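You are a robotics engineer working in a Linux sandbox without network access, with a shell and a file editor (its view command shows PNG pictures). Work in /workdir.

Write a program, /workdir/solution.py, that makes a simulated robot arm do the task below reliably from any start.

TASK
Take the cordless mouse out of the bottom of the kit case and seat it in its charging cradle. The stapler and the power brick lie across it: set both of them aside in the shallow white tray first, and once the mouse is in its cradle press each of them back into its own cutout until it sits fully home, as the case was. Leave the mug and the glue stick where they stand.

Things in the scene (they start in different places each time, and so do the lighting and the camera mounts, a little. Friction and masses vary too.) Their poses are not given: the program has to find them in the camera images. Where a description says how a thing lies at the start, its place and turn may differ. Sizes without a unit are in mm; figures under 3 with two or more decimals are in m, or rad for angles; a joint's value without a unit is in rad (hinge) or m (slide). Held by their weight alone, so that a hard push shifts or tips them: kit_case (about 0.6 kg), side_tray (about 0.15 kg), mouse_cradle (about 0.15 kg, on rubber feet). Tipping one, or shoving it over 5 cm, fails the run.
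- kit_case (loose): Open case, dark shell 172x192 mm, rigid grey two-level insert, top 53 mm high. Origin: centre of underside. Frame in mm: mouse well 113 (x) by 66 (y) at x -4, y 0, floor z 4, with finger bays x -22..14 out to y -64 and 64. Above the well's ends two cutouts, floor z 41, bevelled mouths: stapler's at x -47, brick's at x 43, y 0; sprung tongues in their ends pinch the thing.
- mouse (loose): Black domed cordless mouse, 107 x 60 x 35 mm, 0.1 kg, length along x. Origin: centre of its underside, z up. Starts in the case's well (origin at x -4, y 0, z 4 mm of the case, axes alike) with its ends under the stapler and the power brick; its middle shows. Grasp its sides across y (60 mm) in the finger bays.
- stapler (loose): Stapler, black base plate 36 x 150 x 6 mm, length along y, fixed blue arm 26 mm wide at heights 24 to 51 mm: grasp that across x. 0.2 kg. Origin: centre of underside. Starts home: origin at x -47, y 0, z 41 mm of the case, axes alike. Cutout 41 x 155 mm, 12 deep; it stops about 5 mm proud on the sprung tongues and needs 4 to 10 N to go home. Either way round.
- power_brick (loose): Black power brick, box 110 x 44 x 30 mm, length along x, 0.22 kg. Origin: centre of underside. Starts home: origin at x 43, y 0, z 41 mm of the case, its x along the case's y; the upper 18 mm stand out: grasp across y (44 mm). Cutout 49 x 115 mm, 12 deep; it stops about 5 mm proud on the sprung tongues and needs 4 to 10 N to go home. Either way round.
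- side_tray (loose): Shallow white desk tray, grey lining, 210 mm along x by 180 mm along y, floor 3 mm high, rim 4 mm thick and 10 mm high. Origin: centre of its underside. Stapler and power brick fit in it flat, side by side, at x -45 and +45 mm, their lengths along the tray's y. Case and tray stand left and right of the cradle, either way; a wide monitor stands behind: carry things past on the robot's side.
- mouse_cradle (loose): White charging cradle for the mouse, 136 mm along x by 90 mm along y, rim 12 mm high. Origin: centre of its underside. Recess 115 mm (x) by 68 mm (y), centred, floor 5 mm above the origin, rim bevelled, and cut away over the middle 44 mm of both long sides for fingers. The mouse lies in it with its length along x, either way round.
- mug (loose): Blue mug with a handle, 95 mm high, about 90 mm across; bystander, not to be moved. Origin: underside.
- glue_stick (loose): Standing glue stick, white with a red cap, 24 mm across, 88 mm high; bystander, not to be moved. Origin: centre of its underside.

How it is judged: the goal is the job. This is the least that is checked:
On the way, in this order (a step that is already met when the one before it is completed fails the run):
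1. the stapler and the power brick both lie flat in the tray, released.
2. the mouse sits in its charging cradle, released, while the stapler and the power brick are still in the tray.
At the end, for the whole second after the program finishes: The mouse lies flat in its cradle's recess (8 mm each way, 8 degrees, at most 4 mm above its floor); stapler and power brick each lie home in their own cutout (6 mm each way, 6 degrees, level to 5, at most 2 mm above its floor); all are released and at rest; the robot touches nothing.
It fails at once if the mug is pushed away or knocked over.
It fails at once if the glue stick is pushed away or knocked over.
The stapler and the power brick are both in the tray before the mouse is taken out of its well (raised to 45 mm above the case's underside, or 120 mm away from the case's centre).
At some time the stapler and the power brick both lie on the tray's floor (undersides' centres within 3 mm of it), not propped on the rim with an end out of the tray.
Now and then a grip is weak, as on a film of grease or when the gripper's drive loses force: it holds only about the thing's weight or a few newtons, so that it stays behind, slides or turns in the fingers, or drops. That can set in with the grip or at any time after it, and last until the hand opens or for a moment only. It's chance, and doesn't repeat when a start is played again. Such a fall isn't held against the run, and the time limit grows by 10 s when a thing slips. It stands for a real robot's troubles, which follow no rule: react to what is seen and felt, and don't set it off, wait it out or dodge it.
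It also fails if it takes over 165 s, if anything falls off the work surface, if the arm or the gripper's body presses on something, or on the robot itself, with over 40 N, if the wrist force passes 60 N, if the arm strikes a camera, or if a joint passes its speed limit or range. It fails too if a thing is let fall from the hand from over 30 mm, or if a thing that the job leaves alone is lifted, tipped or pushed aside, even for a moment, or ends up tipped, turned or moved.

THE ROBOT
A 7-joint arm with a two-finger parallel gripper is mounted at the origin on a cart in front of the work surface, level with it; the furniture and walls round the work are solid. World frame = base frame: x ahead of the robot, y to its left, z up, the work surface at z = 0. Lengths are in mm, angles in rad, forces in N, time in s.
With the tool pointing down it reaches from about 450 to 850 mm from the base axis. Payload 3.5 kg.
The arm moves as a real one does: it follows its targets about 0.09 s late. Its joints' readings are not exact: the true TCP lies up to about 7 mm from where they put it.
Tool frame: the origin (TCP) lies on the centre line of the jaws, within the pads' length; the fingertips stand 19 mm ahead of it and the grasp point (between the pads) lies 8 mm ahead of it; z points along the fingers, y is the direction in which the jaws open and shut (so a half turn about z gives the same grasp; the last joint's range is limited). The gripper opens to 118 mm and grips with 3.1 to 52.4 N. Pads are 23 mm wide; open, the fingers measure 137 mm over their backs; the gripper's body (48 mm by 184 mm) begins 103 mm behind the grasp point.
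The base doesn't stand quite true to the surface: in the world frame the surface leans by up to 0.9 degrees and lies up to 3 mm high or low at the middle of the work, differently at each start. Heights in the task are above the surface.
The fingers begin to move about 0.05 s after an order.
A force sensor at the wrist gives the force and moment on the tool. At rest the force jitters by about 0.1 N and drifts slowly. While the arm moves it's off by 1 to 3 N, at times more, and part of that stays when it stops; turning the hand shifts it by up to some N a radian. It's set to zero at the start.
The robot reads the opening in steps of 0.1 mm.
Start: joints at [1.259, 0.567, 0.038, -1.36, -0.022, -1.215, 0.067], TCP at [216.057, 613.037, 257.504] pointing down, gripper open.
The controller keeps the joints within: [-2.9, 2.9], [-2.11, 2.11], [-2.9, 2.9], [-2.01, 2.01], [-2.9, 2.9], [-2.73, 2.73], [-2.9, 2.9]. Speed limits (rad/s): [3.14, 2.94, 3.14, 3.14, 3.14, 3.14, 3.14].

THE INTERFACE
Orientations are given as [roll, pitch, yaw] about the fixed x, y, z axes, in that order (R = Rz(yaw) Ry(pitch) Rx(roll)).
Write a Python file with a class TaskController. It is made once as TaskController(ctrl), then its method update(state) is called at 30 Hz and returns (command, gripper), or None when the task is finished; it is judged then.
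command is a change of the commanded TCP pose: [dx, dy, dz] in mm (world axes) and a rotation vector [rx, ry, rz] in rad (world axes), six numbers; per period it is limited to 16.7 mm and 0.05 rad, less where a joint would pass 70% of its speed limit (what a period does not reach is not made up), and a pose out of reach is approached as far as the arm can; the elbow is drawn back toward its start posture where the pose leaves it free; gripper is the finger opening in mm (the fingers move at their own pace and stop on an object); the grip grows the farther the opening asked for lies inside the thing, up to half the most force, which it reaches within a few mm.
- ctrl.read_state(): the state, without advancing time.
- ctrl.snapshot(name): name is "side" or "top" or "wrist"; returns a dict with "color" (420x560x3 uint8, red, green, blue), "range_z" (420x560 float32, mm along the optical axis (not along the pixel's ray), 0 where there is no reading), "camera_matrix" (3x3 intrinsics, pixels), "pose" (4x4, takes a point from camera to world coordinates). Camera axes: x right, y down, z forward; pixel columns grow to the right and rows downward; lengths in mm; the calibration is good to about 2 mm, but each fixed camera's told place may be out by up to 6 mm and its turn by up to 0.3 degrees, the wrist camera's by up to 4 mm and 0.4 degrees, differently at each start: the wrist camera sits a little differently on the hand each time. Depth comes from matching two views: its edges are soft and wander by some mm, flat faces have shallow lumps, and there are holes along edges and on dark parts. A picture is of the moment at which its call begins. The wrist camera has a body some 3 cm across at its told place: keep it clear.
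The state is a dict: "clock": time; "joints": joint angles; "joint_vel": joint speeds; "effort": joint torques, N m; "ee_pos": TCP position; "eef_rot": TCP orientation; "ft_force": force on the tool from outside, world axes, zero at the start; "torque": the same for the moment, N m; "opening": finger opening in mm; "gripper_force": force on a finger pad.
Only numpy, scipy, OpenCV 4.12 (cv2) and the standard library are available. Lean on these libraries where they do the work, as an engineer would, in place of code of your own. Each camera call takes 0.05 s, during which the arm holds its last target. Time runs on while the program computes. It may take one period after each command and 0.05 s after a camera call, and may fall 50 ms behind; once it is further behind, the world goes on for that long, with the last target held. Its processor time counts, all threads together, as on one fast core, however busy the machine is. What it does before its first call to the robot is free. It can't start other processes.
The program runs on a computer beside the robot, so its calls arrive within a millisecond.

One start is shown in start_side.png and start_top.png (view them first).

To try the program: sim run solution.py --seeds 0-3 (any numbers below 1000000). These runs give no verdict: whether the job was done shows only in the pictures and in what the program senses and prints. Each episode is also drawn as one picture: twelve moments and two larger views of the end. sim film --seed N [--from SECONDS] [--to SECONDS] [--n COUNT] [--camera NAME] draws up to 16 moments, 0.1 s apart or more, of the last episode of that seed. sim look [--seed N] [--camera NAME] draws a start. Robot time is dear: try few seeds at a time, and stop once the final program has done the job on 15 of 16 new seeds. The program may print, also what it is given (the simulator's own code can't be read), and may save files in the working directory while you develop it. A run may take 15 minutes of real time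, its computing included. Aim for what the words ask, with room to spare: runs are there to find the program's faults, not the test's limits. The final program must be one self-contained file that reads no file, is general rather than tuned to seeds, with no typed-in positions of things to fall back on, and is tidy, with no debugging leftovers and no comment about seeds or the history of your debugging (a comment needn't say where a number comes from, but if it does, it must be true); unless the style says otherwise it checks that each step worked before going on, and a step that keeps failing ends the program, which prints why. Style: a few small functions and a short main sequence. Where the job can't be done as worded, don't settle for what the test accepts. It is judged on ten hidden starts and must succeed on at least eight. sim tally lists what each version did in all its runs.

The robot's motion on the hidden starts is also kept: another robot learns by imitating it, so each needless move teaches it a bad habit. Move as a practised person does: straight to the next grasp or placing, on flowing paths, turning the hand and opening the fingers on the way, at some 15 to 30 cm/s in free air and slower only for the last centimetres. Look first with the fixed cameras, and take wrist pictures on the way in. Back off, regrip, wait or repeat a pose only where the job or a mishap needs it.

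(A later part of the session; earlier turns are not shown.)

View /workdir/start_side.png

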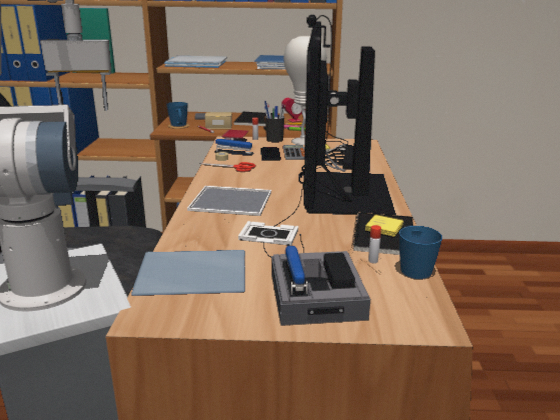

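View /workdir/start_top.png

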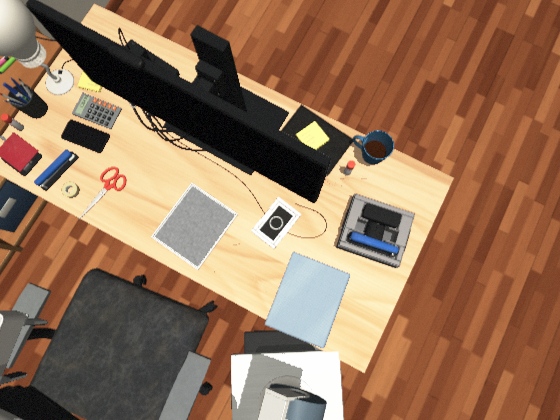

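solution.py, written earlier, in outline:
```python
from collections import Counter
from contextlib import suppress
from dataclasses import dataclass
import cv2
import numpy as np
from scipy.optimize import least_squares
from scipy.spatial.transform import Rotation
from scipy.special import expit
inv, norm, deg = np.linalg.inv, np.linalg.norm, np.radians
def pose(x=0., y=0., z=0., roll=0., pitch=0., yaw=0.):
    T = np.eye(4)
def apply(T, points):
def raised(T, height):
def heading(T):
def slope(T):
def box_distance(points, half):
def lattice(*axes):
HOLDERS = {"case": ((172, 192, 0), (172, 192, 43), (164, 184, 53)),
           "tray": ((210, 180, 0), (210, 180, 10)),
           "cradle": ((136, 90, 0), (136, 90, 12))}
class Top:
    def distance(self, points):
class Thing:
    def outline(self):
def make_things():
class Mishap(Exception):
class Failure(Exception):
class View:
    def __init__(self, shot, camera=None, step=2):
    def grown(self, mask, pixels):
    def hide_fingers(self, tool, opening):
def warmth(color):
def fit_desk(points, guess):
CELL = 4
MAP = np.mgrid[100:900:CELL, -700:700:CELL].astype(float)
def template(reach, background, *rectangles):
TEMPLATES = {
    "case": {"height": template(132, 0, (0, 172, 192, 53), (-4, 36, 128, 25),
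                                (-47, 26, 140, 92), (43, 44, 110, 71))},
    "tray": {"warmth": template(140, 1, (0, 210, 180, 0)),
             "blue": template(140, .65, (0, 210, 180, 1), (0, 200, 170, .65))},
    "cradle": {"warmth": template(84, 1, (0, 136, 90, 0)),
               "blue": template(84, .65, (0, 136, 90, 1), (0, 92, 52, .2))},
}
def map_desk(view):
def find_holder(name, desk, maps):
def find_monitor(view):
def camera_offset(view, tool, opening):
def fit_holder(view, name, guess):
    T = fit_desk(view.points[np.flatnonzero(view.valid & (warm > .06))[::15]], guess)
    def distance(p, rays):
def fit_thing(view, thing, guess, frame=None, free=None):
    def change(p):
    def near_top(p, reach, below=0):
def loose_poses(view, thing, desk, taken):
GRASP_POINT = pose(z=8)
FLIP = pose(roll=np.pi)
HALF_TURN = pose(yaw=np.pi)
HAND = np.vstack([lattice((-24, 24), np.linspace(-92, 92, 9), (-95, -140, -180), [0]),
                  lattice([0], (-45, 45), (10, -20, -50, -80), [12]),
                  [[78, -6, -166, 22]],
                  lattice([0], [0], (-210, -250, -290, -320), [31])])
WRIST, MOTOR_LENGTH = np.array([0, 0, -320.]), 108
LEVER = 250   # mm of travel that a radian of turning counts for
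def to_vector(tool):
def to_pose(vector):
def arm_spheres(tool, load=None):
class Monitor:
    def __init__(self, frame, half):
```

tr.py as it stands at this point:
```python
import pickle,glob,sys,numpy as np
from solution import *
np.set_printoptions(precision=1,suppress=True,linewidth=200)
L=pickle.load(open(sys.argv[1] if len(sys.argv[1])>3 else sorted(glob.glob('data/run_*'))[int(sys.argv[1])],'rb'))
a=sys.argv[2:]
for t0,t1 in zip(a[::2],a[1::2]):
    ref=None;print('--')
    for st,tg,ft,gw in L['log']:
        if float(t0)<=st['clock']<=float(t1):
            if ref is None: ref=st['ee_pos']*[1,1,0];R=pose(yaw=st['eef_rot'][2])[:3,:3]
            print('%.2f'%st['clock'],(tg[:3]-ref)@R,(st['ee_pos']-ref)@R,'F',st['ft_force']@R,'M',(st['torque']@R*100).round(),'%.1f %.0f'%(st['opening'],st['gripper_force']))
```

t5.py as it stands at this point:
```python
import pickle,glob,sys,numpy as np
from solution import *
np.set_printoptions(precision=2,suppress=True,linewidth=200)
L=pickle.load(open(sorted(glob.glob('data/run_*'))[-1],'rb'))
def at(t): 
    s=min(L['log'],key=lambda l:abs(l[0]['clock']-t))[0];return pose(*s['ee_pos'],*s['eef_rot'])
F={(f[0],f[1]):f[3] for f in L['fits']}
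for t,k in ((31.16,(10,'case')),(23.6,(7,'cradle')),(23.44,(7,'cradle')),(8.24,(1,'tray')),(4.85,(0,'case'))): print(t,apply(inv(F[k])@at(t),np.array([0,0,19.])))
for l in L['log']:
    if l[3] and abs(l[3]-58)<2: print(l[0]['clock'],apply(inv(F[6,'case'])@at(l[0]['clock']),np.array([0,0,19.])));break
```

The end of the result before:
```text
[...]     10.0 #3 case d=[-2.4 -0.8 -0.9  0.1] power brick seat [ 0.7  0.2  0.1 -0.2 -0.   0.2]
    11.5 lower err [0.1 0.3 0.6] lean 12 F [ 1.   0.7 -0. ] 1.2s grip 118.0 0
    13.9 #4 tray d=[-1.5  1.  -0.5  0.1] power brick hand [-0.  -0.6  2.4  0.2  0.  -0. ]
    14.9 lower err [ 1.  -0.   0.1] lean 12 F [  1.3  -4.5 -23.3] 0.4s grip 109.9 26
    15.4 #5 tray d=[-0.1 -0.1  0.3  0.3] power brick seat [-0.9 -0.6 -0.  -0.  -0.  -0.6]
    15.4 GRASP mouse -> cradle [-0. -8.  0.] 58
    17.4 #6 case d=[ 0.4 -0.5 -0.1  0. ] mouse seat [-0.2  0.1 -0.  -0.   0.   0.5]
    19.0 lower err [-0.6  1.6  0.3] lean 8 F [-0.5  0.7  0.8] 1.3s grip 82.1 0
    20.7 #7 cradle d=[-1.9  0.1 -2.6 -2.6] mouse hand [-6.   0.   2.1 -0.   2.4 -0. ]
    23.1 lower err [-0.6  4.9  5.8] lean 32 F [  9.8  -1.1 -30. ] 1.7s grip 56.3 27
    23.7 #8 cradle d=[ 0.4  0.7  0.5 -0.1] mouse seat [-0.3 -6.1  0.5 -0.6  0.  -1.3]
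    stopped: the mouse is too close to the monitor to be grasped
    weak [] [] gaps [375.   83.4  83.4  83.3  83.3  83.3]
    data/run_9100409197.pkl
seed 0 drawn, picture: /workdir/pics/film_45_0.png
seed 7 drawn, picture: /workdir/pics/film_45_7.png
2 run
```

```bash
cd /workdir; sed -i "s/'%.1f %.0f'%(st\['opening'\],st\['gripper_force'\]))/'%.1f %.0f'%(st['opening'],st['gripper_force']),(st['joints'][[2,3,4,5]]*100).round(),np.degrees((to_vector(pose(*st['ee_pos'],*st['eef_rot']))-tg)[3:]\/250))/" tr.py; python3 tr.py data/run_9100409197.pkl 20.2 23.5 14.3 15.0; sim film --seed 7 --from 20 --to 24.5 --n 8 --camera side
```

```text
--
20.23 [  9.6 -26.4 108.3] [  0.    0.  109.3] F [-0.2  2.6 -0.3] M [-4. 18. -1.] 56.3 26 [ -42. -183.   15.  -56.] [-0.1  4.1 -0.6]
20.26 [ 12.3 -33.8 108.7] [  3.2  -8.2 109.1] F [-0.3  1.2 -0.9] M [-5. 19. -1.] 56.3 26 [ -43. -185.   14.  -53.] [-0.2  4.2 -0.7]
20.29 [ 15.1 -41.1 109.2] [  6.2 -15.9 109.1] F [-1.4 -1.7  0.3] M [-5. 22. -1.] 56.3 26 [ -45. -187.   13.  -51.] [-0.2  4.2 -0.8]
20.32 [ 17.9 -48.5 109.9] [  9.1 -23.4 109.4] F [-0.7 -1.5 -0. ] M [-5. 24. -2.] 56.3 26 [ -46. -189.   13.  -48.] [-0.2  4.2 -0.8]
20.36 [ 20.7 -55.9 110.5] [ 11.8 -30.8 109.8] F [-1.6  0.1 -1.3] M [-4. 26. -1.] 56.3 26 [ -48. -191.   12.  -45.] [-0.2  4.2 -0.8]
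20.39 [ 23.5 -63.3 111.1] [ 14.4 -37.9 110.4] F [-0.9  0.9 -2.6] M [-2. 33. -1.] 56.3 26 [ -50. -193.   12.  -42.] [-0.1  4.2 -0.7]
20.43 [ 26.3 -70.8 111.7] [ 17.2 -45.  111.8] F [-1.6 -0.3 -1.5] M [-6. 29. -2.] 56.3 26 [ -52. -195.   12.  -39.] [-0.2  4.1 -0.4]
20.46 [ 29.1 -78.4 112.4] [ 19.8 -51.7 113.3] F [-0.1 -1.8 -1.5] M [-5. 27. -1.] 56.3 26 [ -55. -197.   14.  -36.] [-0.1  4.  -0.1]
20.49 [ 31.8 -85.4 112.9] [ 21.6 -58.2 114.4] F [-0.4 -1.6  0.3] M [-6. 31. -2.] 56.3 26 [ -57. -198.   18.  -33.] [ 0.  4. -0.]
20.52 [ 34.3 -92.1 113.4] [ 23.3 -64.5 115.1] F [-0.6 -2.1 -1.1] M [-9. 36. -3.] 56.3 26 [ -61. -199.   23.  -32.] [ 0.1  4.  -0.2]
20.56 [ 36.6 -98.2 113.9] [ 25.2 -70.2 115.5] F [-0.7 -2.1 -0.6] M [-10.  35.  -4.] 56.3 26 [ -64. -200.   30.  -31.] [ 0.2  4.1 -0.3]
20.59 [  38.7 -103.8  114.2] [ 27.1 -75.3 115.6] F [ 0.9 -1.7 -0.9] M [-7. 35. -3.] 56.3 26 [ -67. -200.   37.  -30.] [ 0.2  4.  -0.4]
20.62 [  40.6 -108.8  114.5] [ 28.8 -79.8 115.5] F [ 0.7 -2.2 -1.5] M [-7. 36. -2.] 56.3 26 [ -70. -200.   44.  -30.] [ 0.1  3.9 -0.4]
20.66 [  42.3 -113.2  114.7] [ 30.3 -84.  115.3] F [ 0.4 -1.  -1.4] M [-6. 37. -2.] 56.3 26 [ -73. -200.   51.  -29.] [ 0.   3.8 -0.3]
20.69 [  44.5 -117.2  114.6] [ 31.7 -88.  115. ] F [-0.4 -1.4 -1.2] M [-6. 44. -2.] 56.3 26 [ -76. -200.   58.  -29.] [ 0.   3.8 -0.1]
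20.77 [  47.3 -120.5  113.8] [ 37.  -96.8 115.9] F [ 0.8 -1.9  0.3] M [-13.  35.  -7.] 56.3 26 [ -81. -200.   71.  -29.] [ 0.1  3.1 -0.2]
20.81 [  50.6 -123.2  112.4] [ 38.6 -98.8 116.2] F [ 0.6 -0.3  0.2] M [-7. 36. -1.] 56.3 26 [ -82. -200.   75.  -29.] [-0.1  3.1  0.5]
20.84 [  54.2 -125.5  110.7] [  39.8 -100.4  116. ] F [-0.6  0.6  0.6] M [-2. 46.  3.] 56.3 26 [ -83. -200.   80.  -29.] [0.  3.2 0.7]
20.88 [  57.9 -127.8  108.9] [  41.7 -102.5  115.5] F [ 0.4 -1.6  0.2] M [-10.  35.  -5.] 56.3 26 [ -85. -200.   84.  -30.] [0.2 3.2 0.6]
20.91 [  61.7 -129.7  106.7] [  43.6 -104.5  114.5] F [-1.1  0.2  0.3] M [-2. 40.  1.] 56.3 26 [ -86. -200.   88.  -30.] [0.2 3.2 0.6]
20.94 [  65.6 -131.5  104.5] [  45.5 -106.6  112.6] F [-0.6 -1.2 -0.2] M [-4. 50. -0.] 56.3 26 [ -86. -200.   91.  -30.] [0.2 3.3 0.7]
20.98 [  69.6 -132.9  102. ] [  48.4 -108.6  110.7] F [-1.4  1.2 -1.7] M [ 9. 63.  6.] 56.3 26 [ -86. -200.   93.  -29.] [0.1 3.2 0.7]
21.01 [  73.5 -134.3   99.5] [  52.8 -111.5  109.5] F [-0.5 -0.2 -0.1] M [-8. 43. -3.] 56.3 26 [ -86. -200.   95.  -28.] [0.1 3.  0.6]
21.04 [  77.5 -135.7   97. ] [  57.6 -114.3  108.2] F [ 1.3 -1.4 -1. ] M [-9. 38. -4.] 56.3 26 [ -85. -200.   96.  -27.] [0.  2.8 0.5]
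21.07 [  81.5 -136.6   94.2] [  61.8 -116.6  106.2] F [ 0.3 -0.5 -0.6] M [-5. 40. -2.] 56.3 26 [ -84. -200.   97.  -26.] [-0.   2.6  0.4]
21.11 [  85.5 -137.5   91.4] [  65.6 -118.5  103.8] F [0.3 0.2 0.1] M [-4. 40. -1.] 56.3 26 [ -83. -200.   98.  -25.] [-0.   2.6  0.3]
21.14 [  89.5 -138.4   88.7] [  69.1 -120.2  100.9] F [ 0.8 -0.1 -0.8] M [-4. 43. -2.] 56.3 26 [ -82. -200.   98.  -24.] [-0.   2.6  0.3]
21.18 [  93.5 -138.9   85.7] [  72.3 -121.9   97.8] F [-0.   0.3 -0.9] M [-3. 44.  0.] 56.3 26 [ -81. -200.   99.  -23.] [-0.1  2.6  0.2]
21.21 [  97.5 -139.5   82.8] [  75.5 -123.8   94.7] F [ 0.4 -0.1 -0.9] M [-2. 44. -1.] 56.3 26 [ -79. -200.   99.  -21.] [-0.1  2.6  0.1]
21.24 [ 101.5 -140.    79.8] [  78.7 -125.6   91.6] F [ 0.  -0.1 -0.8] M [-7. 48. -3.] 56.3 26 [ -78. -200.   99.  -20.] [-0.1  2.6  0. ]
21.27 [ 105.5 -140.5   76.9] [  82.4 -126.7   88.7] F [ 0.4 -1.1 -1.7] M [-6. 46. -3.] 56.3 26 [ -76. -200.  100.  -19.] [-0.1  2.6  0. ]
21.31 [ 109.3 -141.    74. ] [  86.3 -127.5   85.8] F [ 0.4 -0.2 -1.7] M [-4. 47. -1.] 56.3 26 [ -75. -200.  100.  -19.] [-0.1  2.6 -0. ]
21.34 [ 112.6 -141.4   71.6] [  90.4 -128.    83. ] F [-0.7  0.1 -0.9] M [-4. 45. -1.] 56.3 26 [ -74. -199.  100.  -18.] [-0.1  2.6 -0. ]
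21.38 [ 115.3 -141.7   69.7] [  94.5 -128.4   80.2] F [-0.8  0.4 -0.8] M [-1. 43. -0.] 56.3 26 [ -72. -199.  101.  -17.] [-0.1  2.6 -0. ]
21.41 [ 116.3 -141.9   66.7] [  98.4 -128.9   77.4] F [-0.2 -0.5 -1. ] M [-2. 43. -1.] 56.3 26 [ -71. -199.  101.  -16.] [-0.1  2.5 -0.1]
21.44 [ 116.9 -142.    63.9] [ 101.8 -129.3   74.8] F [ 0.2 -1.2 -0.8] M [-2. 43. -0.] 56.3 26 [ -70. -198.  101.  -15.] [-0.1  2.5 -0.1]
21.48 [ 117.2 -142.    61.7] [ 104.9 -129.9   72.3] F [-0.3 -1.8 -0.3] M [-2. 40. -1.] 56.3 26 [ -69. -198.  101.  -14.] [-0.1  2.4 -0.1]
21.51 [ 117.3 -142.    61.7] [ 107.3 -130.4   69.8] F [ 0.7 -1.  -0.2] M [-3. 39. -1.] 56.3 26 [ -68. -198.  101.  -13.] [-0.2  2.3 -0.2]
21.54 [ 117.4 -142.    61.7] [ 108.9 -130.5   67.3] F [ 0.4 -0.6 -1.2] M [-4. 41. -1.] 56.3 26 [ -66. -198.  102.  -12.] [-0.1  2.2 -0.2]
21.57 [ 117.4 -142.    61.7] [ 110.  -130.1   65. ] F [ 0.1 -0.8 -2.4] M [-5. 47. -1.] 56.3 26 [ -65. -198.  102.  -12.] [-0.1  2.1 -0.1]
21.61 [ 117.4 -142.    61.7] [ 110.7 -129.6   63.3] F [ 0.4 -0.6 -2.1] M [-2. 48. -1.] 56.3 26 [ -64. -198.  102.  -11.] [-0.1  2.1 -0.1]
21.64 [ 117.4 -142.    61.7] [ 111.4 -129.2   62.3] F [-0.3 -0.7 -1.8] M [-2. 48. -0.] 56.3 26 [ -64. -198.  103.  -10.] [-0.1  2.  -0.1]
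21.68 [ 117.4 -142.    61.7] [ 112.1 -129.    61.8] F [ 0.3 -0.6 -0.4] M [-2. 47.  0.] 56.3 26 [ -63. -198.  103.  -10.] [-0.1  1.9  0. ]
21.71 [ 117.4 -142.    61.7] [ 112.8 -128.8   61.5] F [ 0.6 -1.2 -0.9] M [-3. 45. -1.] 56.3 26 [ -63. -198.  103.   -9.] [-0.1  1.7  0.1]
21.74 [ 117.4 -142.    61.7] [ 113.5 -128.6   61.4] F [ 0.9 -0.3 -0.8] M [ 3. 41.  2.] 56.3 26 [ -63. -198.  104.   -9.] [-0.1  1.6  0.1]
21.77 [ 117.4 -142.    61.7] [ 113.6 -128.8   61.2] F [ 0.6 -0.4 -0.9] M [-0. 43.  0.] 56.3 26 [ -63. -198.  104.   -9.] [-0.1  1.5  0.1]
21.81 [ 117.4 -142.    61.7] [ 113.5 -129.2   61. ] F [ 0.2 -1.  -0.8] M [-1. 46. -0.] 56.3 26 [ -62. -198.  105.   -8.] [-0.1  1.5  0.1]
21.84 [ 117.4 -142.    61.7] [ 113.1 -129.7   60.8] F [ 0.1 -0.7 -0.2] M [-2. 47. -0.] 56.3 26 [ -62. -198.  105.   -8.] [-0.1  1.4  0.1]
21.88 [ 117.4 -142.    61.7] [ 112.8 -130.2   60.7] F [ 0.  -0.6 -0.5] M [-3. 48. -1.] 56.3 26 [ -62. -199.  105.   -8.] [-0.1  1.4  0.1]
21.91 [ 117.4 -142.    61.7] [ 112.6 -130.7   60.6] F [ 0.2 -0.3 -0.9] M [-2. 48. -1.] 56.3 26 [ -62. -199.  106.   -7.] [-0.1  1.3  0. ]
21.94 [ 117.4 -142.    61.7] [ 112.4 -131.1   60.6] F [-0.3 -0.6 -1.1] M [-3. 47. -1.] 56.3 26 [ -61. -199.  106.   -7.] [-0.1  1.3  0. ]
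21.98 [ 117.4 -142.    61.7] [ 112.3 -131.6   60.6] F [-0.3 -0.5 -0.8] M [-3. 48. -1.] 56.3 26 [ -61. -199.  107.   -7.] [-0.   1.2 -0. ]
22.01 [ 117.4 -142.    61.7] [ 112.2 -132.    60.6] F [-0.4 -0.5 -0.5] M [-3. 47. -1.] 56.3 26 [ -61. -199.  107.   -7.] [-0.   1.2 -0. ]
22.04 [ 117.4 -142.    61.7] [ 112.1 -132.5   60.6] F [ 0.2 -1.  -0.4] M [-3. 47. -0.] 56.3 26 [ -61. -199.  108.   -6.] [ 0.   1.1 -0.1]
22.07 [ 117.4 -142.    61.7] [ 112.1 -132.9   60.6] F [-0.2 -0.7 -0.6] M [-2. 47.  0.] 56.3 26 [ -61. -200.  109.   -6.] [ 0.   1.  -0.1]
22.11 [ 117.4 -142.    61.7] [ 112.  -133.3   60.6] F [ 0.1 -0.5 -0.6] M [-3. 47. -1.] 56.3 26 [ -60. -200.  110.   -6.] [ 0.   1.  -0.1]
22.14 [ 117.4 -142.    61.7] [ 112.  -133.8   60.6] F [-0.2 -1.  -1.1] M [-4. 48. -1.] 56.3 26 [ -60. -200.  111.   -6.] [ 0.   0.9 -0.1]
22.18 [ 117.4 -142.    61.7] [ 111.9 -134.2   60.6] F [-0.2 -0.7 -1.1] M [-3. 48. -1.] 56.3 26 [ -60. -200.  112.   -5.] [ 0.   0.9 -0.1]
22.21 [ 117.4 -142.    61.7] [ 112.  -134.5   60.6] F [-0.7 -0.5 -0.5] M [-2. 48.  0.] 56.3 26 [ -60. -200.  113.   -5.] [ 0.   0.8 -0.1]
22.24 [ 117.4 -142.    61.7] [ 112.  -134.9   60.6] F [-0.3 -0.6 -0.4] M [-3. 48. -0.] 56.3 26 [ -60. -200.  114.   -5.] [ 0.   0.8 -0.1]
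22.27 [ 117.4 -142.    61.7] [ 112.1 -135.2   60.6] F [-0.  -1.  -0.8] M [-3. 47. -0.] 56.3 26 [ -60. -200.  115.   -5.] [ 0.   0.7 -0.1]
22.31 [ 117.4 -142.    61.7] [ 112.2 -135.4   60.6] F [ 0.1 -0.8 -0.3] M [-3. 48. -1.] 56.3 26 [ -60. -200.  115.   -5.] [ 0.   0.6 -0.1]
22.34 [ 117.4 -142.    61.7] [ 112.3 -135.7   60.6] F [-0.1 -0.8 -0.5] M [-3. 48. -1.] 56.3 26 [ -60. -200.  116.   -5.] [ 0.   0.6 -0.1]
22.38 [ 117.4 -142.    61.7] [ 112.5 -135.9   60.6] F [ 0.1 -1.  -0.3] M [-3. 47. -1.] 56.3 26 [ -60. -200.  117.   -4.] [ 0.   0.5 -0. ]
22.41 [ 117.4 -142.    61.7] [ 112.6 -136.1   60.6] F [ 0.5 -0.4 -0.4] M [-2. 48. -1.] 56.3 26 [ -59. -200.  119.   -4.] [ 0.   0.5 -0. ]
22.44 [ 117.4 -142.    61.7] [ 112.7 -136.3   60.6] F [ 0.4 -0.4 -0.4] M [-2. 49. -0.] 56.3 26 [ -59. -200.  120.   -4.] [-0.   0.4 -0. ]
22.48 [ 117.4 -142.    61.7] [ 112.9 -136.5   60.6] F [ 0.1 -0.9 -0.3] M [-3. 48. -1.] 56.3 26 [ -59. -200.  121.   -4.] [-0.   0.4 -0. ]
22.51 [ 117.4 -142.    60.7] [ 113.  -136.7   60.6] F [-0.1 -0.7 -0.5] M [-2. 48. -1.] 56.3 26 [ -59. -200.  122.   -4.] [-0.   0.3  0. ]
22.54 [ 117.4 -142.    59.2] [ 113.2 -136.9   60.6] F [-0.1 -0.7 -0.5] M [-2. 48. -1.] 56.3 26 [ -59. -200.  123.   -4.] [-0.   0.2  0. ]
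22.57 [ 117.4 -142.    58.1] [ 113.4 -137.1   60.4] F [ 0.1 -0.4  0. ] M [-2. 47. -0.] 56.3 26 [ -59. -200.  125.   -3.] [-0.1  0.2  0.2]
22.61 [ 117.4 -142.    57.3] [ 113.6 -137.2   59.8] F [ 0.4 -1.   0.2] M [-2. 46. -1.] 56.3 26 [ -58. -200.  127.   -3.] [-0.2  0.1  0.3]
22.64 [ 117.4 -142.    56.3] [ 113.7 -137.3   58.8] F [ 0.5 -0.  -0.6] M [-3. 48. -1.] 56.3 26 [ -58. -200.  130.   -3.] [-0.1  0.   0.2]
22.68 [ 117.4 -142.    55. ] [ 113.7 -137.3   57.6] F [ 0.1 -0.6 -0.7] M [-2. 49. -0.] 56.3 26 [ -57. -200.  134.   -2.] [-0.1  0.   0.2]
22.71 [ 117.4 -142.    53.5] [ 113.6 -137.4   56.4] F [ 0.5 -0.4 -1. ] M [-2. 48. -2.] 56.3 26 [ -56. -200.  138.   -2.] [-0.1  0.   0.3]
22.74 [ 117.4 -142.    51.5] [ 113.5 -137.4   55.3] F [ 0.5 -0.8 -1.1] M [-4. 48. -2.] 56.3 26 [ -56. -200.  143.   -2.] [-0.1  0.1  0.3]
22.77 [ 117.4 -142.    49.2] [ 113.4 -137.4   54.5] F [-0.5  0.6 -1.4] M [ 4. 56.  3.] 56.3 26 [ -55. -200.  149.   -2.] [-0.1  0.1  0.2]
22.81 [ 117.4 -142.    46.3] [ 113.6 -138.    54. ] F [ 2.  -1.8 -0.4] M [-18.  30.  -9.] 56.3 26 [ -55. -200.  155.   -2.] [-0.  0. -0.]
22.84 [ 117.4 -142.    42.8] [ 112.  -137.1   53. ] F [-0.3  2.5  1.7] M [16. 42. 10.] 56.3 26 [ -57. -200.  161.   -3.] [ 0.5  0.2 -0.6]
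22.88 [ 117.4 -142.    39.6] [ 110.3 -137.5   51.3] F [-2.6  1.6  0.3] M [14. 59.  9.] 56.3 26 [ -60. -200.  167.   -7.] [ 0.9  0.5 -1. ]
22.91 [ 117.4 -142.    36.6] [ 110.5 -139.9   49.6] F [-1.6  0.6  1.5] M [ 6. 43.  2.] 56.3 26 [ -64. -200.  172.  -10.] [ 0.8  0.5 -1.2]
22.94 [ 117.4 -142.    35.8] [ 111.9 -142.9   47.4] F [-0.1 -0.7  3.1] M [ 6. 22. -0.] 56.3 26 [ -67. -200.  176.  -13.] [ 0.6  0.4 -1.2]
22.98 [ 117.5 -142.1   34.9] [ 113.2 -145.2   44.4] F [ 0.8 -1.6  2.8] M [ 4. 14.  0.] 56.3 26 [ -71. -200.  179.  -15.] [ 0.2  0.2 -1.2]
23.01 [ 117.5 -142.1   33.2] [ 113.9 -146.7   41. ] F [ 0.8 -1.1  1.2] M [ 2. 14.  1.] 56.3 26 [ -73. -200.  181.  -17.] [-0.1  0.1 -1. ]
23.04 [ 117.4 -142.    32. ] [ 113.8 -147.4   37.9] F [ 1.  -1.7  1.7] M [-8.  8. -2.] 56.3 26 [ -75. -200.  183.  -19.] [-0.5  0.1 -0.7]
23.07 [ 117.5 -142.1   31.2] [ 113.5 -147.2   35.4] F [ 0.3 -0.8  3.2] M [-16.  -8.   0.] 56.3 26 [ -76. -200.  184.  -20.] [-0.6  0.1 -0.5]
23.11 [ 117.5 -142.1   34.4] [ 113.8 -147.    34.4] F [-7.8  0.4 29.6] M [ -61. -148.   -4.] 56.3 27 [ -77. -200.  185.  -21.] [-0.7  0.  -0.3]
23.14 [ 117.5 -142.1   34.4] [ 114.7 -147.    34.2] F [-5.5 -0.4 25.2] M [ -55. -126.   -8.] 56.3 26 [ -78. -199.  186.  -22.] [-0.7 -0.1 -0.4]
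23.18 [ 117.5 -142.1   34.4] [ 114.9 -147.    34.2] F [-0.4 -0.8 -0. ] M [-5. 39. -2.] 57.1 0 [ -79. -199.  186.  -23.] [-0.6 -0.1 -0.5]
23.21 [ 117.5 -142.1   34.4] [ 114.2 -145.9   33.9] F [0.1 0.6 0.7] M [ 1. 36.  0.] 61.4 0 [ -79. -199.  186.  -23.] [-0.4 -0.  -0.7]
23.24 [ 117.5 -142.1   34.4] [ 113.2 -144.8   33.8] F [-0.7 -0.5  0.7] M [-2. 42. -0.] 67.3 0 [ -79. -199.  185.  -24.] [-0.2  0.1 -0.7]
23.27 [ 117.5 -142.1   35.5] [ 112.8 -143.5   34.1] F [-0.4 -0.8 -0.2] M [-2. 44. -1.] 72.7 0 [ -79. -199.  185.  -24.] [-0.   0.2 -0.6]
23.31 [ 117.5 -142.1   37.7] [ 112.9 -142.4   34.6] F [-0.5 -1.1 -0.5] M [-0. 42. -0.] 75.6 0 [ -80. -199.  184.  -24.] [ 0.1  0.2 -0.6]
23.34 [ 117.5 -142.1   41.1] [ 113.4 -141.9   35.3] F [-0.1 -0.4 -0.8] M [ 0. 40.  2.] 77.0 0 [ -80. -199.  184.  -25.] [ 0.2  0.1 -0.6]
23.38 [ 117.5 -142.1   45.1] [ 113.9 -141.9   36.2] F [-0.3 -0.7  0.7] M [-2. 34. -1.] 77.7 0 [ -80. -199.  183.  -25.] [ 0.1  0.1 -0.6]
23.41 [ 117.5 -142.1   50.1] [ 113.5 -141.9   36.7] F [-0.6  0.1 -2.3] M [ 3. 52.  3.] 78.0 0 [ -80. -199.  181.  -25.] [ 0.   0.2 -0.4]
23.44 [ 117.5 -142.1   55.1] [ 113.6 -143.    38.6] F [-0.3 -0.4 -1.5] M [-0. 47.  2.] 78.1 0 [ -80. -199.  179.  -24.] [-0.1  0.3 -0.4]
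23.48 [ 117.5 -142.1   60.1] [ 114.1 -145.    42. ] F [ 0.1 -0.5 -1.2] M [-6. 41. -4.] 78.2 0 [ -80. -199.  175.  -23.] [-0.3  0.2 -0.4]
--
14.32 [ 5.6 -3.  66.7] [ 0.  0. 84.] F [-0.6 -1.5 -2.8] M [-6. 22. -2.] 109.9 26 [ -27. -164.   37.  -60.] [-0.   0.2 -0.1]
14.36 [ 6.3 -3.5 62.7] [ 1.3 -1.1 78.7] F [ 0.7 -1.7 -3.3] M [-6. 24. -1.] 109.9 26 [ -26. -164.   37.  -59.] [-0.   0.2 -0.1]
14.39 [ 7.  -4.  59.3] [ 2.4 -2.  73.5] F [-0.2  0.3 -2.8] M [-5. 28. -1.] 109.9 26 [ -25. -164.   37.  -58.] [-0.   0.2 -0.1]
14.43 [ 7.2 -4.2 55.3] [ 3.4 -2.8 68.7] F [-0.1 -0.5 -3.8] M [-4. 27. -0.] 109.9 26 [ -25. -164.   37.  -58.] [-0.   0.3 -0.1]
14.46 [ 7.4 -4.3 51.6] [ 4.4 -3.4 64.4] F [-0.1 -1.5 -3.5] M [-4. 28. -1.] 109.9 26 [ -24. -164.   37.  -57.] [-0.   0.2 -0. ]
14.49 [ 7.4 -4.3 48.4] [ 5.5 -3.9 60.5] F [-1.1 -1.6 -3.4] M [-3. 31.  0.] 109.9 26 [ -23. -164.   37.  -56.] [-0.   0.2 -0. ]
14.53 [ 7.5 -4.3 45.8] [ 6.9 -4.3 57.1] F [-0.7 -0.2 -4. ] M [-4. 29. -0.] 109.9 26 [ -23. -164.   36.  -55.] [-0.1  0.1  0. ]
14.56 [ 7.5 -4.3 43.6] [ 8.3 -4.7 53.9] F [-0.  -0.1 -3.9] M [-6. 27. -1.] 109.9 26 [ -22. -164.   36.  -55.] [-0.1 -0.   0. ]
14.59 [ 7.5 -4.3 41.9] [ 9.7 -4.9 51.2] F [ 0.4  0.1 -3.3] M [-5. 29. -0.] 109.9 26 [ -22. -164.   36.  -54.] [-0.1 -0.2  0. ]
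14.62 [ 7.5 -4.4 40.5] [10.9 -5.  48.9] F [-0.1 -0.5 -3.8] M [-4. 27. -1.] 109.9 26 [ -21. -164.   36.  -53.] [-0.1 -0.3  0.1]
14.66 [ 7.5 -4.4 39.4] [11.7 -5.  46.8] F [ 0.  -0.5 -2.9] M [-4. 18. -1.] 109.9 26 [ -21. -164.   36.  -53.] [-0.1 -0.4  0.2]
14.69 [ 7.5 -4.4 38.5] [11.5 -4.9 44.9] F [ 0.4 -0.6 -2.4] M [-4. 21.  0.] 109.9 26 [ -21. -164.   36.  -52.] [-0.1 -0.3  0.2]
14.72 [ 7.5 -4.4 38. ] [10.8 -4.8 43.2] F [-0.1 -0.9 -2.5] M [-4. 27. -1.] 109.9 26 [ -20. -165.   36.  -52.] [-0.1 -0.3  0.2]
14.76 [ 7.5 -4.4 37.6] [ 9.9 -4.6 41.8] F [-0.  -0.3 -2.4] M [-3. 29. -1.] 109.9 26 [ -20. -165.   35.  -52.] [-0.1 -0.2  0.1]
14.79 [ 7.5 -4.4 37.4] [ 9.1 -4.5 40.7] F [-0.9 -0.6 -2.4] M [-3. 30. -1.] 109.9 26 [ -20. -165.   35.  -52.] [-0.  -0.1  0.1]
14.82 [ 7.5 -4.4 37.2] [ 8.4 -4.4 39.9] F [ 0.1 -0.5 -2.2] M [-2. 28. -2.] 109.9 26 [ -20. -165.   35.  -52.] [-0.  -0.   0.1]
14.86 [ 7.5 -4.4 39.9] [ 8.4 -4.3 39.7] F [-3.9  3.8 19.3] M [ 5. 25.  3.] 109.9 26 [ -20. -165.   35.  -51.] [-0.  -0.1  0.1]
14.89 [ 7.5 -4.4 39.9] [ 8.4 -4.3 39.5] F [-4.8  3.1 23. ] M [27. 23. -2.] 109.9 26 [ -19. -165.   34.  -51.] [-0. -0.  0.]
14.93 [ 7.5 -4.4 39.9] [ 8.3 -4.3 39.2] F [ 0.3 -0.2  1.7] M [-0. 11. -2.] 110.7 0 [ -19. -165.   34.  -51.] [-0.1  0.   0. ]
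14.96 [ 7.5 -4.4 41.1] [ 7.7 -4.4 38.8] F [ 0.8 -1.1  1.2] M [-4. 11. -2.] 114.1 0 [ -19. -165.   34.  -51.] [-0.1  0.1  0. ]
14.99 [ 7.5 -4.4 43.3] [ 7.  -4.4 38.3] F [-0.9 -1.2 -0.4] M [-3. 19. -0.] 116.0 0 [ -19. -166.   33.  -51.] [-0.1  0.2  0. ]
picture: /workdir/pics/part_0_7.png
```

```bash
cd /workdir; cat > kin.py <<'E'
import numpy as np
from solution import *
OFF=[(0,0,0),(0,0,283),(0,82.68,0),(0,0,514.35),(0,-69.15,0),(0,0,394.55),(0,-45.9,0)]
AX=np.array([(0,0,1),(0,1,0),(0,0,1),(0,-1,0),(0,0,1),(0,-1,0),(0,0,1)],float)
def fk(q):
    R=np.eye(3);p=np.zeros(3);ps=[];ax=[]
    for i in range(7):
        p=p+R@OFF[i];ps.append(p);ax.append(R@AX[i]);R=R@cv2.Rodrigues(AX[i]*q[i])[0]
    T=np.eye(4);T[:3,:3]=R@np.diag([-1,-1,1]);T[:3,3]=p+R@[0,0,320.71];return T,np.array(ps),np.array(ax)
def ik(T,q3,q):
    def f(x):
        F=fk(np.insert(x,2,q3))[0];return np.r_[F[:3,3]-T[:3,3],300*cv2.Rodrigues(F[:3,:3]@T[:3,:3].T)[0].ravel()]
    r=least_squares(f,np.delete(q,2),method='lm');return np.insert(r.x,2,q3),abs(r.fun).max()
if __name__=='__main__':
  np.set_printoptions(precision=2,suppress=True,linewidth=200)
  D=pose(yaw=deg(-30))
  for u,v,th in [(500,200,-12),(514,223,0),(527,200,-9),(533,220,-12),(535,188,18),(538,237,-6),(535,212,18),(543,200,0)]:
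   for flip in (0,1):
    for lean in range(0,40):
        T=D@pose(u-2,v,22,yaw=deg(th))@pose(pitch=-deg(lean))@pose(yaw=np.pi*flip)@FLIP@inv(GRASP_POINT)
        S=np.c_[apply(inv(D)@T,HAND[:,:3]),np.where(HAND[:,3]==22,17,HAND[:,3])]
        if (box_distance(S[:,:3]-[546+25,494,300],(25,300,194))-S[:,3]).min()>8: break
    q=np.array([0,.7,0,-1.9,0,-.6,0.]);o=[]
    for q3 in np.arange(-.2,-1.5,-.1):
        q,e=ik(T,q3,q)
        if q[3]>-2: break
    print((u,v,th),'flip',flip,'lean',lean,q,round(e,2))
E
python3 kin.py
```

```text
(500, 200, -12) flip 0 lean 18 [ 0.39  0.79 -0.5  -1.98  0.56 -0.24  0.27] 0.0
(500, 200, -12) flip 1 lean 2 [ 0.07  0.72 -0.2  -1.86  0.21 -0.55 -2.67] 0.0
(514, 223, 0) flip 0 lean 22 [ 0.69  1.51 -1.4  -2.11 -1.21  1.17  2.15] 0.0
(514, 223, 0) flip 1 lean 2 [ 0.09  0.74 -0.2  -1.81  0.22 -0.58 -2.86] 0.0
(527, 200, -9) flip 0 lean 26 [ 0.45  0.86 -0.6  -1.97  1.07 -0.15 -0.26] 0.0
(527, 200, -9) flip 1 lean 14 [ 0.13  0.7  -0.2  -1.99 -0.08 -0.27 -2.4 ] 0.0
(533, 220, -12) flip 0 lean 28 [ 0.14  0.71 -0.2  -1.99  2.01  0.21 -1.31] 0.0
(533, 220, -12) flip 1 lean 20 [ 0.34  0.79 -0.4  -1.96  0.14 -0.19 -2.45] 0.0
(535, 188, 18) flip 0 lean 28 [ 0.54  1.59 -1.4  -2.21 -0.96  1.41  1.6 ] 0.0
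(535, 188, 18) flip 1 lean 10 [ 0.02  0.71 -0.2  -1.91  0.31 -0.38 -3.34] 0.0
(538, 237, -6) flip 0 lean 29 [ 0.16  0.71 -0.2  -1.98  1.85  0.18 -1.23] 0.0
(538, 237, -6) flip 1 lean 18 [ 0.27  0.75 -0.3  -1.95  0.02 -0.22 -2.46] 0.0
(535, 212, 18) flip 0 lean 28 [ 0.59  1.59 -1.4  -2.18 -0.97  1.38  1.66] 0.0
(535, 212, 18) flip 1 lean 14 [ 0.48  1.16 -1.1  -2.   -1.52  0.91 -1.3 ] 0.0
(543, 200, 0) flip 0 lean 31 [ 0.68  1.62 -1.4  -2.18 -0.95  1.18  2.03] 0.0
(543, 200, 0) flip 1 lean 15 [ 0.1   0.71 -0.2  -1.97  0.04 -0.24 -2.7 ] 0.0
```

```bash
cd /workdir; cat > kin2.py <<'E'
from kin import *
np.set_printoptions(precision=2,suppress=True,linewidth=200)
D=pose(yaw=deg(-30));Q0=np.array([1.259,.567,.038,-1.36,-.022,-1.215,.067])
for u,v,th in [(505,200,10),(514,223,0),(514,223,18),(527,200,-9),(527,200,8),(535,188,18),(538,237,-6),(535,212,18),(543,200,0)]:
   for flip in (0,1):
    for lean in range(0,40):
        T=D@pose(u-2,v,22,yaw=deg(th))@pose(pitch=-deg(lean))@pose(yaw=np.pi*flip)@FLIP@inv(GRASP_POINT)
        S=np.c_[apply(inv(D)@T,HAND[:,:3]),np.where(HAND[:,3]==22,17,HAND[:,3])]
        if (box_distance(S[:,:3]-[546+25,494,300],(25,300,194))-S[:,3]).min()>8: break
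    print((u,v,th),'flip',flip,'lean',lean)
    q=np.array([.8,1.,-1.1,-1.9,1.3,-.5,-.5-np.pi*flip]);o=[]
    for q3 in (-1.2,-1,-.8,-.6,-.4,-.2,0,.2,.4):
        q,e=ik(T,q3,q)
        _,ps,ax=fk(q);m=apply(inv(D),ps[5]-ax[5]*62)
        if e<.1 and q[3]>-2.06: o.append('%.1f:[q4 %.2f q5 %.1f q6 %.2f q7 %.2f mu %.0f]'%(q3,q[3],q[4],q[5],q[6],m[0]))
    print('    ',' '.join(o))
E
python3 kin2.py
```

```text
(505, 200, 10) flip 0 lean 19
     -1.2:[q4 -1.91 q5 1.7 q6 -0.93 q7 -1.04 mu 475] -1.0:[q4 -1.93 q5 1.5 q6 -0.70 q7 -1.02 mu 473] -0.8:[q4 -1.94 q5 1.4 q6 -0.51 q7 -0.96 mu 469] -0.6:[q4 -1.97 q5 1.2 q6 -0.34 q7 -0.84 mu 460] -0.4:[q4 -2.01 q5 0.9 q6 -0.20 q7 -0.59 mu 438]
(505, 200, 10) flip 1 lean 0
     -1.2:[q4 -1.64 q5 1.3 q6 -1.20 q7 -3.85 mu 558] -1.0:[q4 -1.66 q5 1.1 q6 -1.02 q7 -3.75 mu 549] -0.8:[q4 -1.68 q5 0.9 q6 -0.87 q7 -3.62 mu 536] -0.6:[q4 -1.72 q5 0.7 q6 -0.76 q7 -3.47 mu 519] -0.4:[q4 -1.77 q5 0.5 q6 -0.67 q7 -3.29 mu 500] -0.2:[q4 -1.82 q5 0.2 q6 -0.61 q7 -3.09 mu 478] 0.0:[q4 -1.88 q5 0.0 q6 -0.58 q7 -2.88 mu 457] 0.2:[q4 -1.94 q5 -0.2 q6 -0.57 q7 -2.67 mu 438] 0.4:[q4 -1.99 q5 -0.4 q6 -0.59 q7 -2.47 mu 423]
(514, 223, 0) flip 0 lean 22
     -1.2:[q4 -1.89 q5 1.6 q6 -0.83 q7 -0.75 mu 457] -1.0:[q4 -1.90 q5 1.5 q6 -0.61 q7 -0.72 mu 455] -0.8:[q4 -1.92 q5 1.3 q6 -0.41 q7 -0.64 mu 449] -0.6:[q4 -1.95 q5 1.1 q6 -0.25 q7 -0.45 mu 432] -0.4:[q4 -2.02 q5 0.6 q6 -0.10 q7 0.05 mu 383]
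(514, 223, 0) flip 1 lean 2
     -1.2:[q4 -1.62 q5 1.3 q6 -1.17 q7 -3.63 mu 551] -1.0:[q4 -1.64 q5 1.1 q6 -1.00 q7 -3.54 mu 542] -0.8:[q4 -1.67 q5 0.9 q6 -0.85 q7 -3.41 mu 529] -0.6:[q4 -1.70 q5 0.7 q6 -0.73 q7 -3.25 mu 512] -0.4:[q4 -1.75 q5 0.5 q6 -0.64 q7 -3.06 mu 492] -0.2:[q4 -1.81 q5 0.2 q6 -0.58 q7 -2.86 mu 470] 0.0:[q4 -1.87 q5 -0.0 q6 -0.55 q7 -2.64 mu 448] 0.2:[q4 -1.93 q5 -0.3 q6 -0.55 q7 -2.42 mu 429] 0.4:[q4 -1.98 q5 -0.5 q6 -0.57 q7 -2.22 mu 415]
(514, 223, 18) flip 0 lean 21
     -1.2:[q4 -1.90 q5 1.7 q6 -0.95 q7 -1.19 mu 477] -1.0:[q4 -1.91 q5 1.6 q6 -0.73 q7 -1.20 mu 477] -0.8:[q4 -1.93 q5 1.5 q6 -0.53 q7 -1.17 mu 475] -0.6:[q4 -1.96 q5 1.4 q6 -0.37 q7 -1.10 mu 470] -0.4:[q4 -1.99 q5 1.2 q6 -0.22 q7 -0.94 mu 458] -0.2:[q4 -2.05 q5 0.7 q6 -0.09 q7 -0.53 mu 419]
(514, 223, 18) flip 1 lean 3
     -1.2:[q4 -1.64 q5 1.3 q6 -1.16 q7 -3.97 mu 549] -1.0:[q4 -1.66 q5 1.1 q6 -0.98 q7 -3.88 mu 540] -0.8:[q4 -1.68 q5 0.9 q6 -0.83 q7 -3.75 mu 527] -0.6:[q4 -1.72 q5 0.7 q6 -0.71 q7 -3.60 mu 511] -0.4:[q4 -1.77 q5 0.5 q6 -0.62 q7 -3.41 mu 490] -0.2:[q4 -1.82 q5 0.2 q6 -0.56 q7 -3.20 mu 468] 0.0:[q4 -1.88 q5 -0.0 q6 -0.52 q7 -2.97 mu 445] 0.2:[q4 -1.94 q5 -0.3 q6 -0.52 q7 -2.74 mu 425] 0.4:[q4 -2.00 q5 -0.5 q6 -0.54 q7 -2.53 mu 409]
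(527, 200, -9) flip 0 lean 26
     -1.2:[q4 -1.90 q5 1.7 q6 -0.74 q7 -0.63 mu 453] -1.0:[q4 -1.91 q5 1.6 q6 -0.51 q7 -0.61 mu 451] -0.8:[q4 -1.93 q5 1.4 q6 -0.32 q7 -0.52 mu 445] -0.6:[q4 -1.97 q5 1.1 q6 -0.15 q7 -0.26 mu 424] -0.2:[q4 -2.02 q5 2.1 q6 0.15 q7 -1.47 mu 480] 0.0:[q4 -2.04 q5 1.8 q6 0.27 q7 -1.26 mu 479]
(527, 200, -9) flip 1 lean 14
     -1.2:[q4 -1.76 q5 1.4 q6 -0.94 q7 -3.61 mu 508] -1.0:[q4 -1.78 q5 1.2 q6 -0.74 q7 -3.52 mu 500] -0.8:[q4 -1.81 q5 1.0 q6 -0.57 q7 -3.37 mu 486] -0.6:[q4 -1.85 q5 0.8 q6 -0.43 q7 -3.15 mu 464] -0.4:[q4 -1.91 q5 0.4 q6 -0.33 q7 -2.83 mu 431] -0.2:[q4 -1.99 q5 -0.1 q6 -0.27 q7 -2.40 mu 389]
(527, 200, 8) flip 0 lean 26
     -1.2:[q4 -1.96 q5 1.8 q6 -0.87 q7 -1.14 mu 463] -1.0:[q4 -1.97 q5 1.8 q6 -0.64 q7 -1.19 mu 466] -0.8:[q4 -1.98 q5 1.7 q6 -0.44 q7 -1.24 mu 468] -0.6:[q4 -2.00 q5 1.7 q6 -0.27 q7 -1.29 mu 471] -0.4:[q4 -2.03 q5 1.7 q6 -0.13 q7 -1.40 mu 474]
(527, 200, 8) flip 1 lean 6
     -1.2:[q4 -1.67 q5 1.4 q6 -1.11 q7 -3.87 mu 551] -1.0:[q4 -1.69 q5 1.2 q6 -0.92 q7 -3.78 mu 542] -0.8:[q4 -1.72 q5 1.0 q6 -0.77 q7 -3.65 mu 530] -0.6:[q4 -1.75 q5 0.8 q6 -0.64 q7 -3.49 mu 513] -0.4:[q4 -1.80 q5 0.5 q6 -0.54 q7 -3.28 mu 491] -0.2:[q4 -1.86 q5 0.2 q6 -0.48 q7 -3.04 mu 466] 0.0:[q4 -1.93 q5 -0.1 q6 -0.44 q7 -2.78 mu 439] 0.2:[q4 -1.99 q5 -0.4 q6 -0.44 q7 -2.51 mu 416] 0.4:[q4 -2.05 q5 -0.6 q6 -0.47 q7 -2.28 mu 401]
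(535, 188, 18) flip 0 lean 28
     -1.2:[q4 -1.99 q5 1.9 q6 -0.99 q7 -1.46 mu 473] -1.0:[q4 -2.00 q5 1.9 q6 -0.76 q7 -1.55 mu 476] -0.8:[q4 -2.02 q5 1.9 q6 -0.57 q7 -1.64 mu 479] -0.6:[q4 -2.04 q5 1.9 q6 -0.41 q7 -1.76 mu 481]
(535, 188, 18) flip 1 lean 10
     -1.2:[q4 -1.73 q5 1.4 q6 -1.07 q7 -4.16 mu 547] -1.0:[q4 -1.74 q5 1.3 q6 -0.88 q7 -4.08 mu 541] -0.8:[q4 -1.76 q5 1.1 q6 -0.71 q7 -3.97 mu 531] -0.6:[q4 -1.80 q5 0.9 q6 -0.57 q7 -3.82 mu 516] -0.4:[q4 -1.85 q5 0.6 q6 -0.46 q7 -3.61 mu 494] -0.2:[q4 -1.91 q5 0.3 q6 -0.38 q7 -3.34 mu 466] 0.0:[q4 -1.98 q5 -0.0 q6 -0.33 q7 -3.01 mu 432] 0.2:[q4 -2.05 q5 -0.4 q6 -0.32 q7 -2.65 mu 402]
(538, 237, -6) flip 0 lean 29
     -1.2:[q4 -1.87 q5 1.7 q6 -0.70 q7 -0.63 mu 442] -1.0:[q4 -1.88 q5 1.6 q6 -0.48 q7 -0.62 mu 441] -0.8:[q4 -1.90 q5 1.4 q6 -0.28 q7 -0.56 mu 437] -0.6:[q4 -1.93 q5 1.1 q6 -0.10 q7 -0.29 mu 415] -0.4:[q4 -1.98 q5 2.4 q6 0.04 q7 -1.71 mu 469] -0.2:[q4 -1.98 q5 1.8 q6 0.18 q7 -1.23 mu 470] 0.0:[q4 -2.01 q5 1.7 q6 0.30 q7 -1.11 mu 467] 0.2:[q4 -2.04 q5 1.6 q6 0.42 q7 -1.07 mu 465]
(538, 237, -6) flip 1 lean 18
     -1.2:[q4 -1.75 q5 1.5 q6 -0.88 q7 -3.60 mu 490] -1.0:[q4 -1.76 q5 1.3 q6 -0.68 q7 -3.52 mu 483] -0.8:[q4 -1.79 q5 1.1 q6 -0.50 q7 -3.37 mu 469] -0.6:[q4 -1.83 q5 0.8 q6 -0.36 q7 -3.13 mu 445] -0.4:[q4 -1.90 q5 0.3 q6 -0.26 q7 -2.74 mu 405] -0.2:[q4 -2.01 q5 -0.4 q6 -0.19 q7 -2.11 mu 353]
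(535, 212, 18) flip 0 lean 28
     -1.2:[q4 -1.97 q5 1.9 q6 -0.96 q7 -1.39 mu 469] -1.0:[q4 -1.98 q5 1.9 q6 -0.73 q7 -1.47 mu 473] -0.8:[q4 -1.99 q5 1.9 q6 -0.54 q7 -1.56 mu 477] -0.6:[q4 -2.02 q5 1.9 q6 -0.38 q7 -1.67 mu 480] -0.4:[q4 -2.05 q5 2.0 q6 -0.25 q7 -1.86 mu 483]
(535, 212, 18) flip 1 lean 14
     -1.2:[q4 -1.76 q5 1.5 q6 -1.03 q7 -4.18 mu 526] -1.0:[q4 -1.78 q5 1.4 q6 -0.82 q7 -4.12 mu 521] -0.8:[q4 -1.80 q5 1.2 q6 -0.64 q7 -4.02 mu 513] -0.6:[q4 -1.83 q5 1.0 q6 -0.49 q7 -3.87 mu 499] -0.4:[q4 -1.88 q5 0.7 q6 -0.37 q7 -3.65 mu 477] -0.2:[q4 -1.94 q5 0.3 q6 -0.28 q7 -3.33 mu 443] 0.0:[q4 -2.03 q5 -0.2 q6 -0.22 q7 -2.85 mu 397]
(543, 200, 0) flip 0 lean 31
     -1.2:[q4 -1.96 q5 1.9 q6 -0.77 q7 -1.02 mu 451] -1.0:[q4 -1.97 q5 1.9 q6 -0.54 q7 -1.13 mu 455] -0.8:[q4 -1.99 q5 1.9 q6 -0.35 q7 -1.28 mu 460] -0.6:[q4 -2.03 q5 2.2 q6 -0.21 q7 -1.62 mu 464]
(543, 200, 0) flip 1 lean 15
     -1.2:[q4 -1.75 q5 1.5 q6 -0.95 q7 -3.82 mu 521] -1.0:[q4 -1.77 q5 1.3 q6 -0.75 q7 -3.74 mu 515] -0.8:[q4 -1.79 q5 1.1 q6 -0.58 q7 -3.62 mu 504] -0.6:[q4 -1.83 q5 0.9 q6 -0.43 q7 -3.43 mu 485] -0.4:[q4 -1.89 q5 0.5 q6 -0.32 q7 -3.13 mu 455] -0.2:[q4 -1.97 q5 0.0 q6 -0.24 q7 -2.70 mu 411]
```

```bash
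cd /workdir; cat > t6.py <<'E'
import pickle,glob,sys,numpy as np
from solution import *
np.set_printoptions(precision=3,suppress=True,linewidth=200)
sets=[]
for f in sorted(glob.glob('data/run_*')):
    L=pickle.load(open(f,'rb'))
    for i,n,g,T in L['fits']:
        if n=='stapler' and T is not None and i in(0,2,12):
            s=L['shots'][i];v=View(s['shot'],s['camera']);v.hide_fingers(s['tool'],s['opening'])
            if i==0: T=[x[3] for x in L['fits'] if x[0]==0 and x[1]=='case'][0]@pose(-47,0,41,yaw=np.pi/2)
            P=apply(inv(T),v.points[v.valid]);P=P[(abs(P[:,0])<82)&(abs(P[:,1])<18)&(P[:,2]>41.3-.04*P[:,0])&(P[:,2]<56)];sets.append((i,P))
def dist(P,m):
    l=apply(inv(pose(m[0],0,m[1],pitch=m[2])),P);l[:,1]/=1+m[6]*l[:,0]/70;return box_distance(l,np.array([m[3],m[4],20])-m[5])-m[5]
def f(q):
    o=[]
    for k,(i,P) in enumerate(sets):
        d=q[7+4*k:11+4*k];o+=[dist(apply(inv(pose(d[0],d[1],d[2],yaw=d[3]/57)),P),q[:7]),d*(30 if i==0 else .01)*[1,.01,1,.01]]
    return np.concatenate(o)
r=least_squares(f,np.r_[-1,28.3,.04,71,12.5,7,.05,np.zeros(4*len(sets))],loss='soft_l1',f_scale=.5);print(r.x[:7],np.percentile(abs(r.fun),[50,80,90]));print(np.c_[[s[0] for s in sets],r.x[7:].reshape(-1,4)])
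E
python3 t6.py
cat > probe4.py <<'E'
exec_src=None
E
(sed '/^class TaskController/,$d' solution.py; cat <<'E'
class TaskController:
    def __init__(s,c): s.c=c
    def update(s,st):
        sc=Scene(s.c);M=inv(sc.monitor.frame@pose(*-sc.monitor.half))
        print('L',' | '.join('%s u%4.0f v%4.0f th%3.0f'%(n,*(M@sc.holders[n])[:2,3],np.degrees(heading(M@sc.holders[n]))) for n in HOLDERS))
E
) > probe4.py; sim run probe4.py --seeds 12-39 | grep -E '^seed|L ' | paste - - | sed 's/: ran.*L//' | tee layouts.txt
```

```text
[-0.661 28.321  0.043 69.329 11.326  7.301  0.112] [0.397 0.767 1.003]
[[ 0.    -0.001 -0.333 -0.001 -0.004]
 [ 2.     1.229 -0.212  0.415  0.599]
 [12.     1.24  -0.012  0.386  0.11 ]
 [ 0.    -0.003  0.094  0.255 -0.216]
 [ 2.     1.655 -0.728  0.131  1.183]
 [ 0.     0.004 -0.045 -0.054 -0.093]
 [ 2.     1.1   -0.744  0.192  0.872]
 [12.     1.277 -0.333  0.27   0.817]]
seed 12 case u-198 v 163 th-10 | tray u  31 v-156 th -4 | cradle u -12 v  25 th-10
seed 13 case u-197 v 205 th -4 | tray u  -4 v-231 th-10 | cradle u -50 v  -0 th-10
seed 14 case u-171 v 359 th 14 | tray u  65 v-229 th  8 | cradle u-141 v 119 th  8
seed 15 case u  56 v-102 th-16 | tray u-185 v 384 th -4 | cradle u-144 v 113 th  2
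seed 16 case u-183 v 296 th -4 | tray u  53 v-193 th  8 | cradle u -81 v  72 th-10
seed 17 case u-229 v 217 th  8 | tray u  83 v-205 th  2 | cradle u  -3 v  -9 th 20
seed 18 case u-183 v 353 th 14 | tray u  90 v-227 th  2 | cradle u-144 v 155 th 14
seed 19 case u-191 v 189 th-10 | tray u  64 v-180 th  2 | cradle u  -7 v  31 th  2
seed 20 case u-118 v 225 th  2 | tray u 111 v-199 th 14 | cradle u -26 v  41 th -4
seed 21 case u  27 v-139 th-10 | tray u-152 v 392 th -4 | cradle u-217 v  76 th 20
seed 22 case u-235 v 321 th  8 | tray u  94 v-186 th  8 | cradle u -92 v 146 th  2
seed 23 case u  51 v-161 th-10 | tray u-205 v 372 th -4 | cradle u-230 v 120 th-16
seed 24 case u-129 v 301 th  2 | tray u  27 v-205 th-10 | cradle u   6 v  18 th 20
seed 25 case u  71 v-163 th -4 | tray u-152 v 207 th  8 | cradle u -89 v  35 th -4
seed 26 case u-232 v 259 th -4 | tray u  48 v-165 th 14 | cradle u   0 v  18 th  2
seed 27 case u-252 v 276 th -4 | tray u  17 v-164 th -4 | cradle u -69 v  27 th 14
seed 28 case u  18 v-204 th-16 | tray u-150 v 341 th 14 | cradle u-137 v 123 th 14
seed 29 case u -10 v-188 th -4 | tray u-196 v 242 th  2 | cradle u-186 v  51 th 20
seed 30 case u   1 v-150 th  8 | tray u-175 v 368 th -4 | cradle u-150 v  54 th 14
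seed 31 case u-246 v 343 th  2 | tray u  69 v-211 th -4 | cradle u-148 v 111 th  8
seed 32 case u-219 v 393 th -4 | tray u  15 v-229 th  8 | cradle u -21 v  31 th  8
seed 33 case u-154 v 293 th-10 | tray u  74 v-230 th  2 | cradle u -47 v  -9 th-10
seed 34 case u  -6 v-107 th  8 | tray u-183 v 410 th 14 | cradle u-189 v 179 th 14
seed 35 case u-139 v 254 th 20 | tray u  28 v-133 th 14 | cradle u  -0 v  33 th 20
seed 36 case u  69 v-183 th  2 | tray u-155 v 365 th  2 | cradle u-207 v  64 th -4
seed 37 case u-153 v 217 th  8 | tray u  53 v-173 th-10 | cradle u -40 v  14 th -4
seed 38 case u  44 v-128 th  8 | tray u-175 v 392 th  2 | cradle u -87 v  73 th  8
seed 39 case u-129 v 265 th -4 | tray u  14 v-174 th -4 | cradle u-104 v  59 th-10
```

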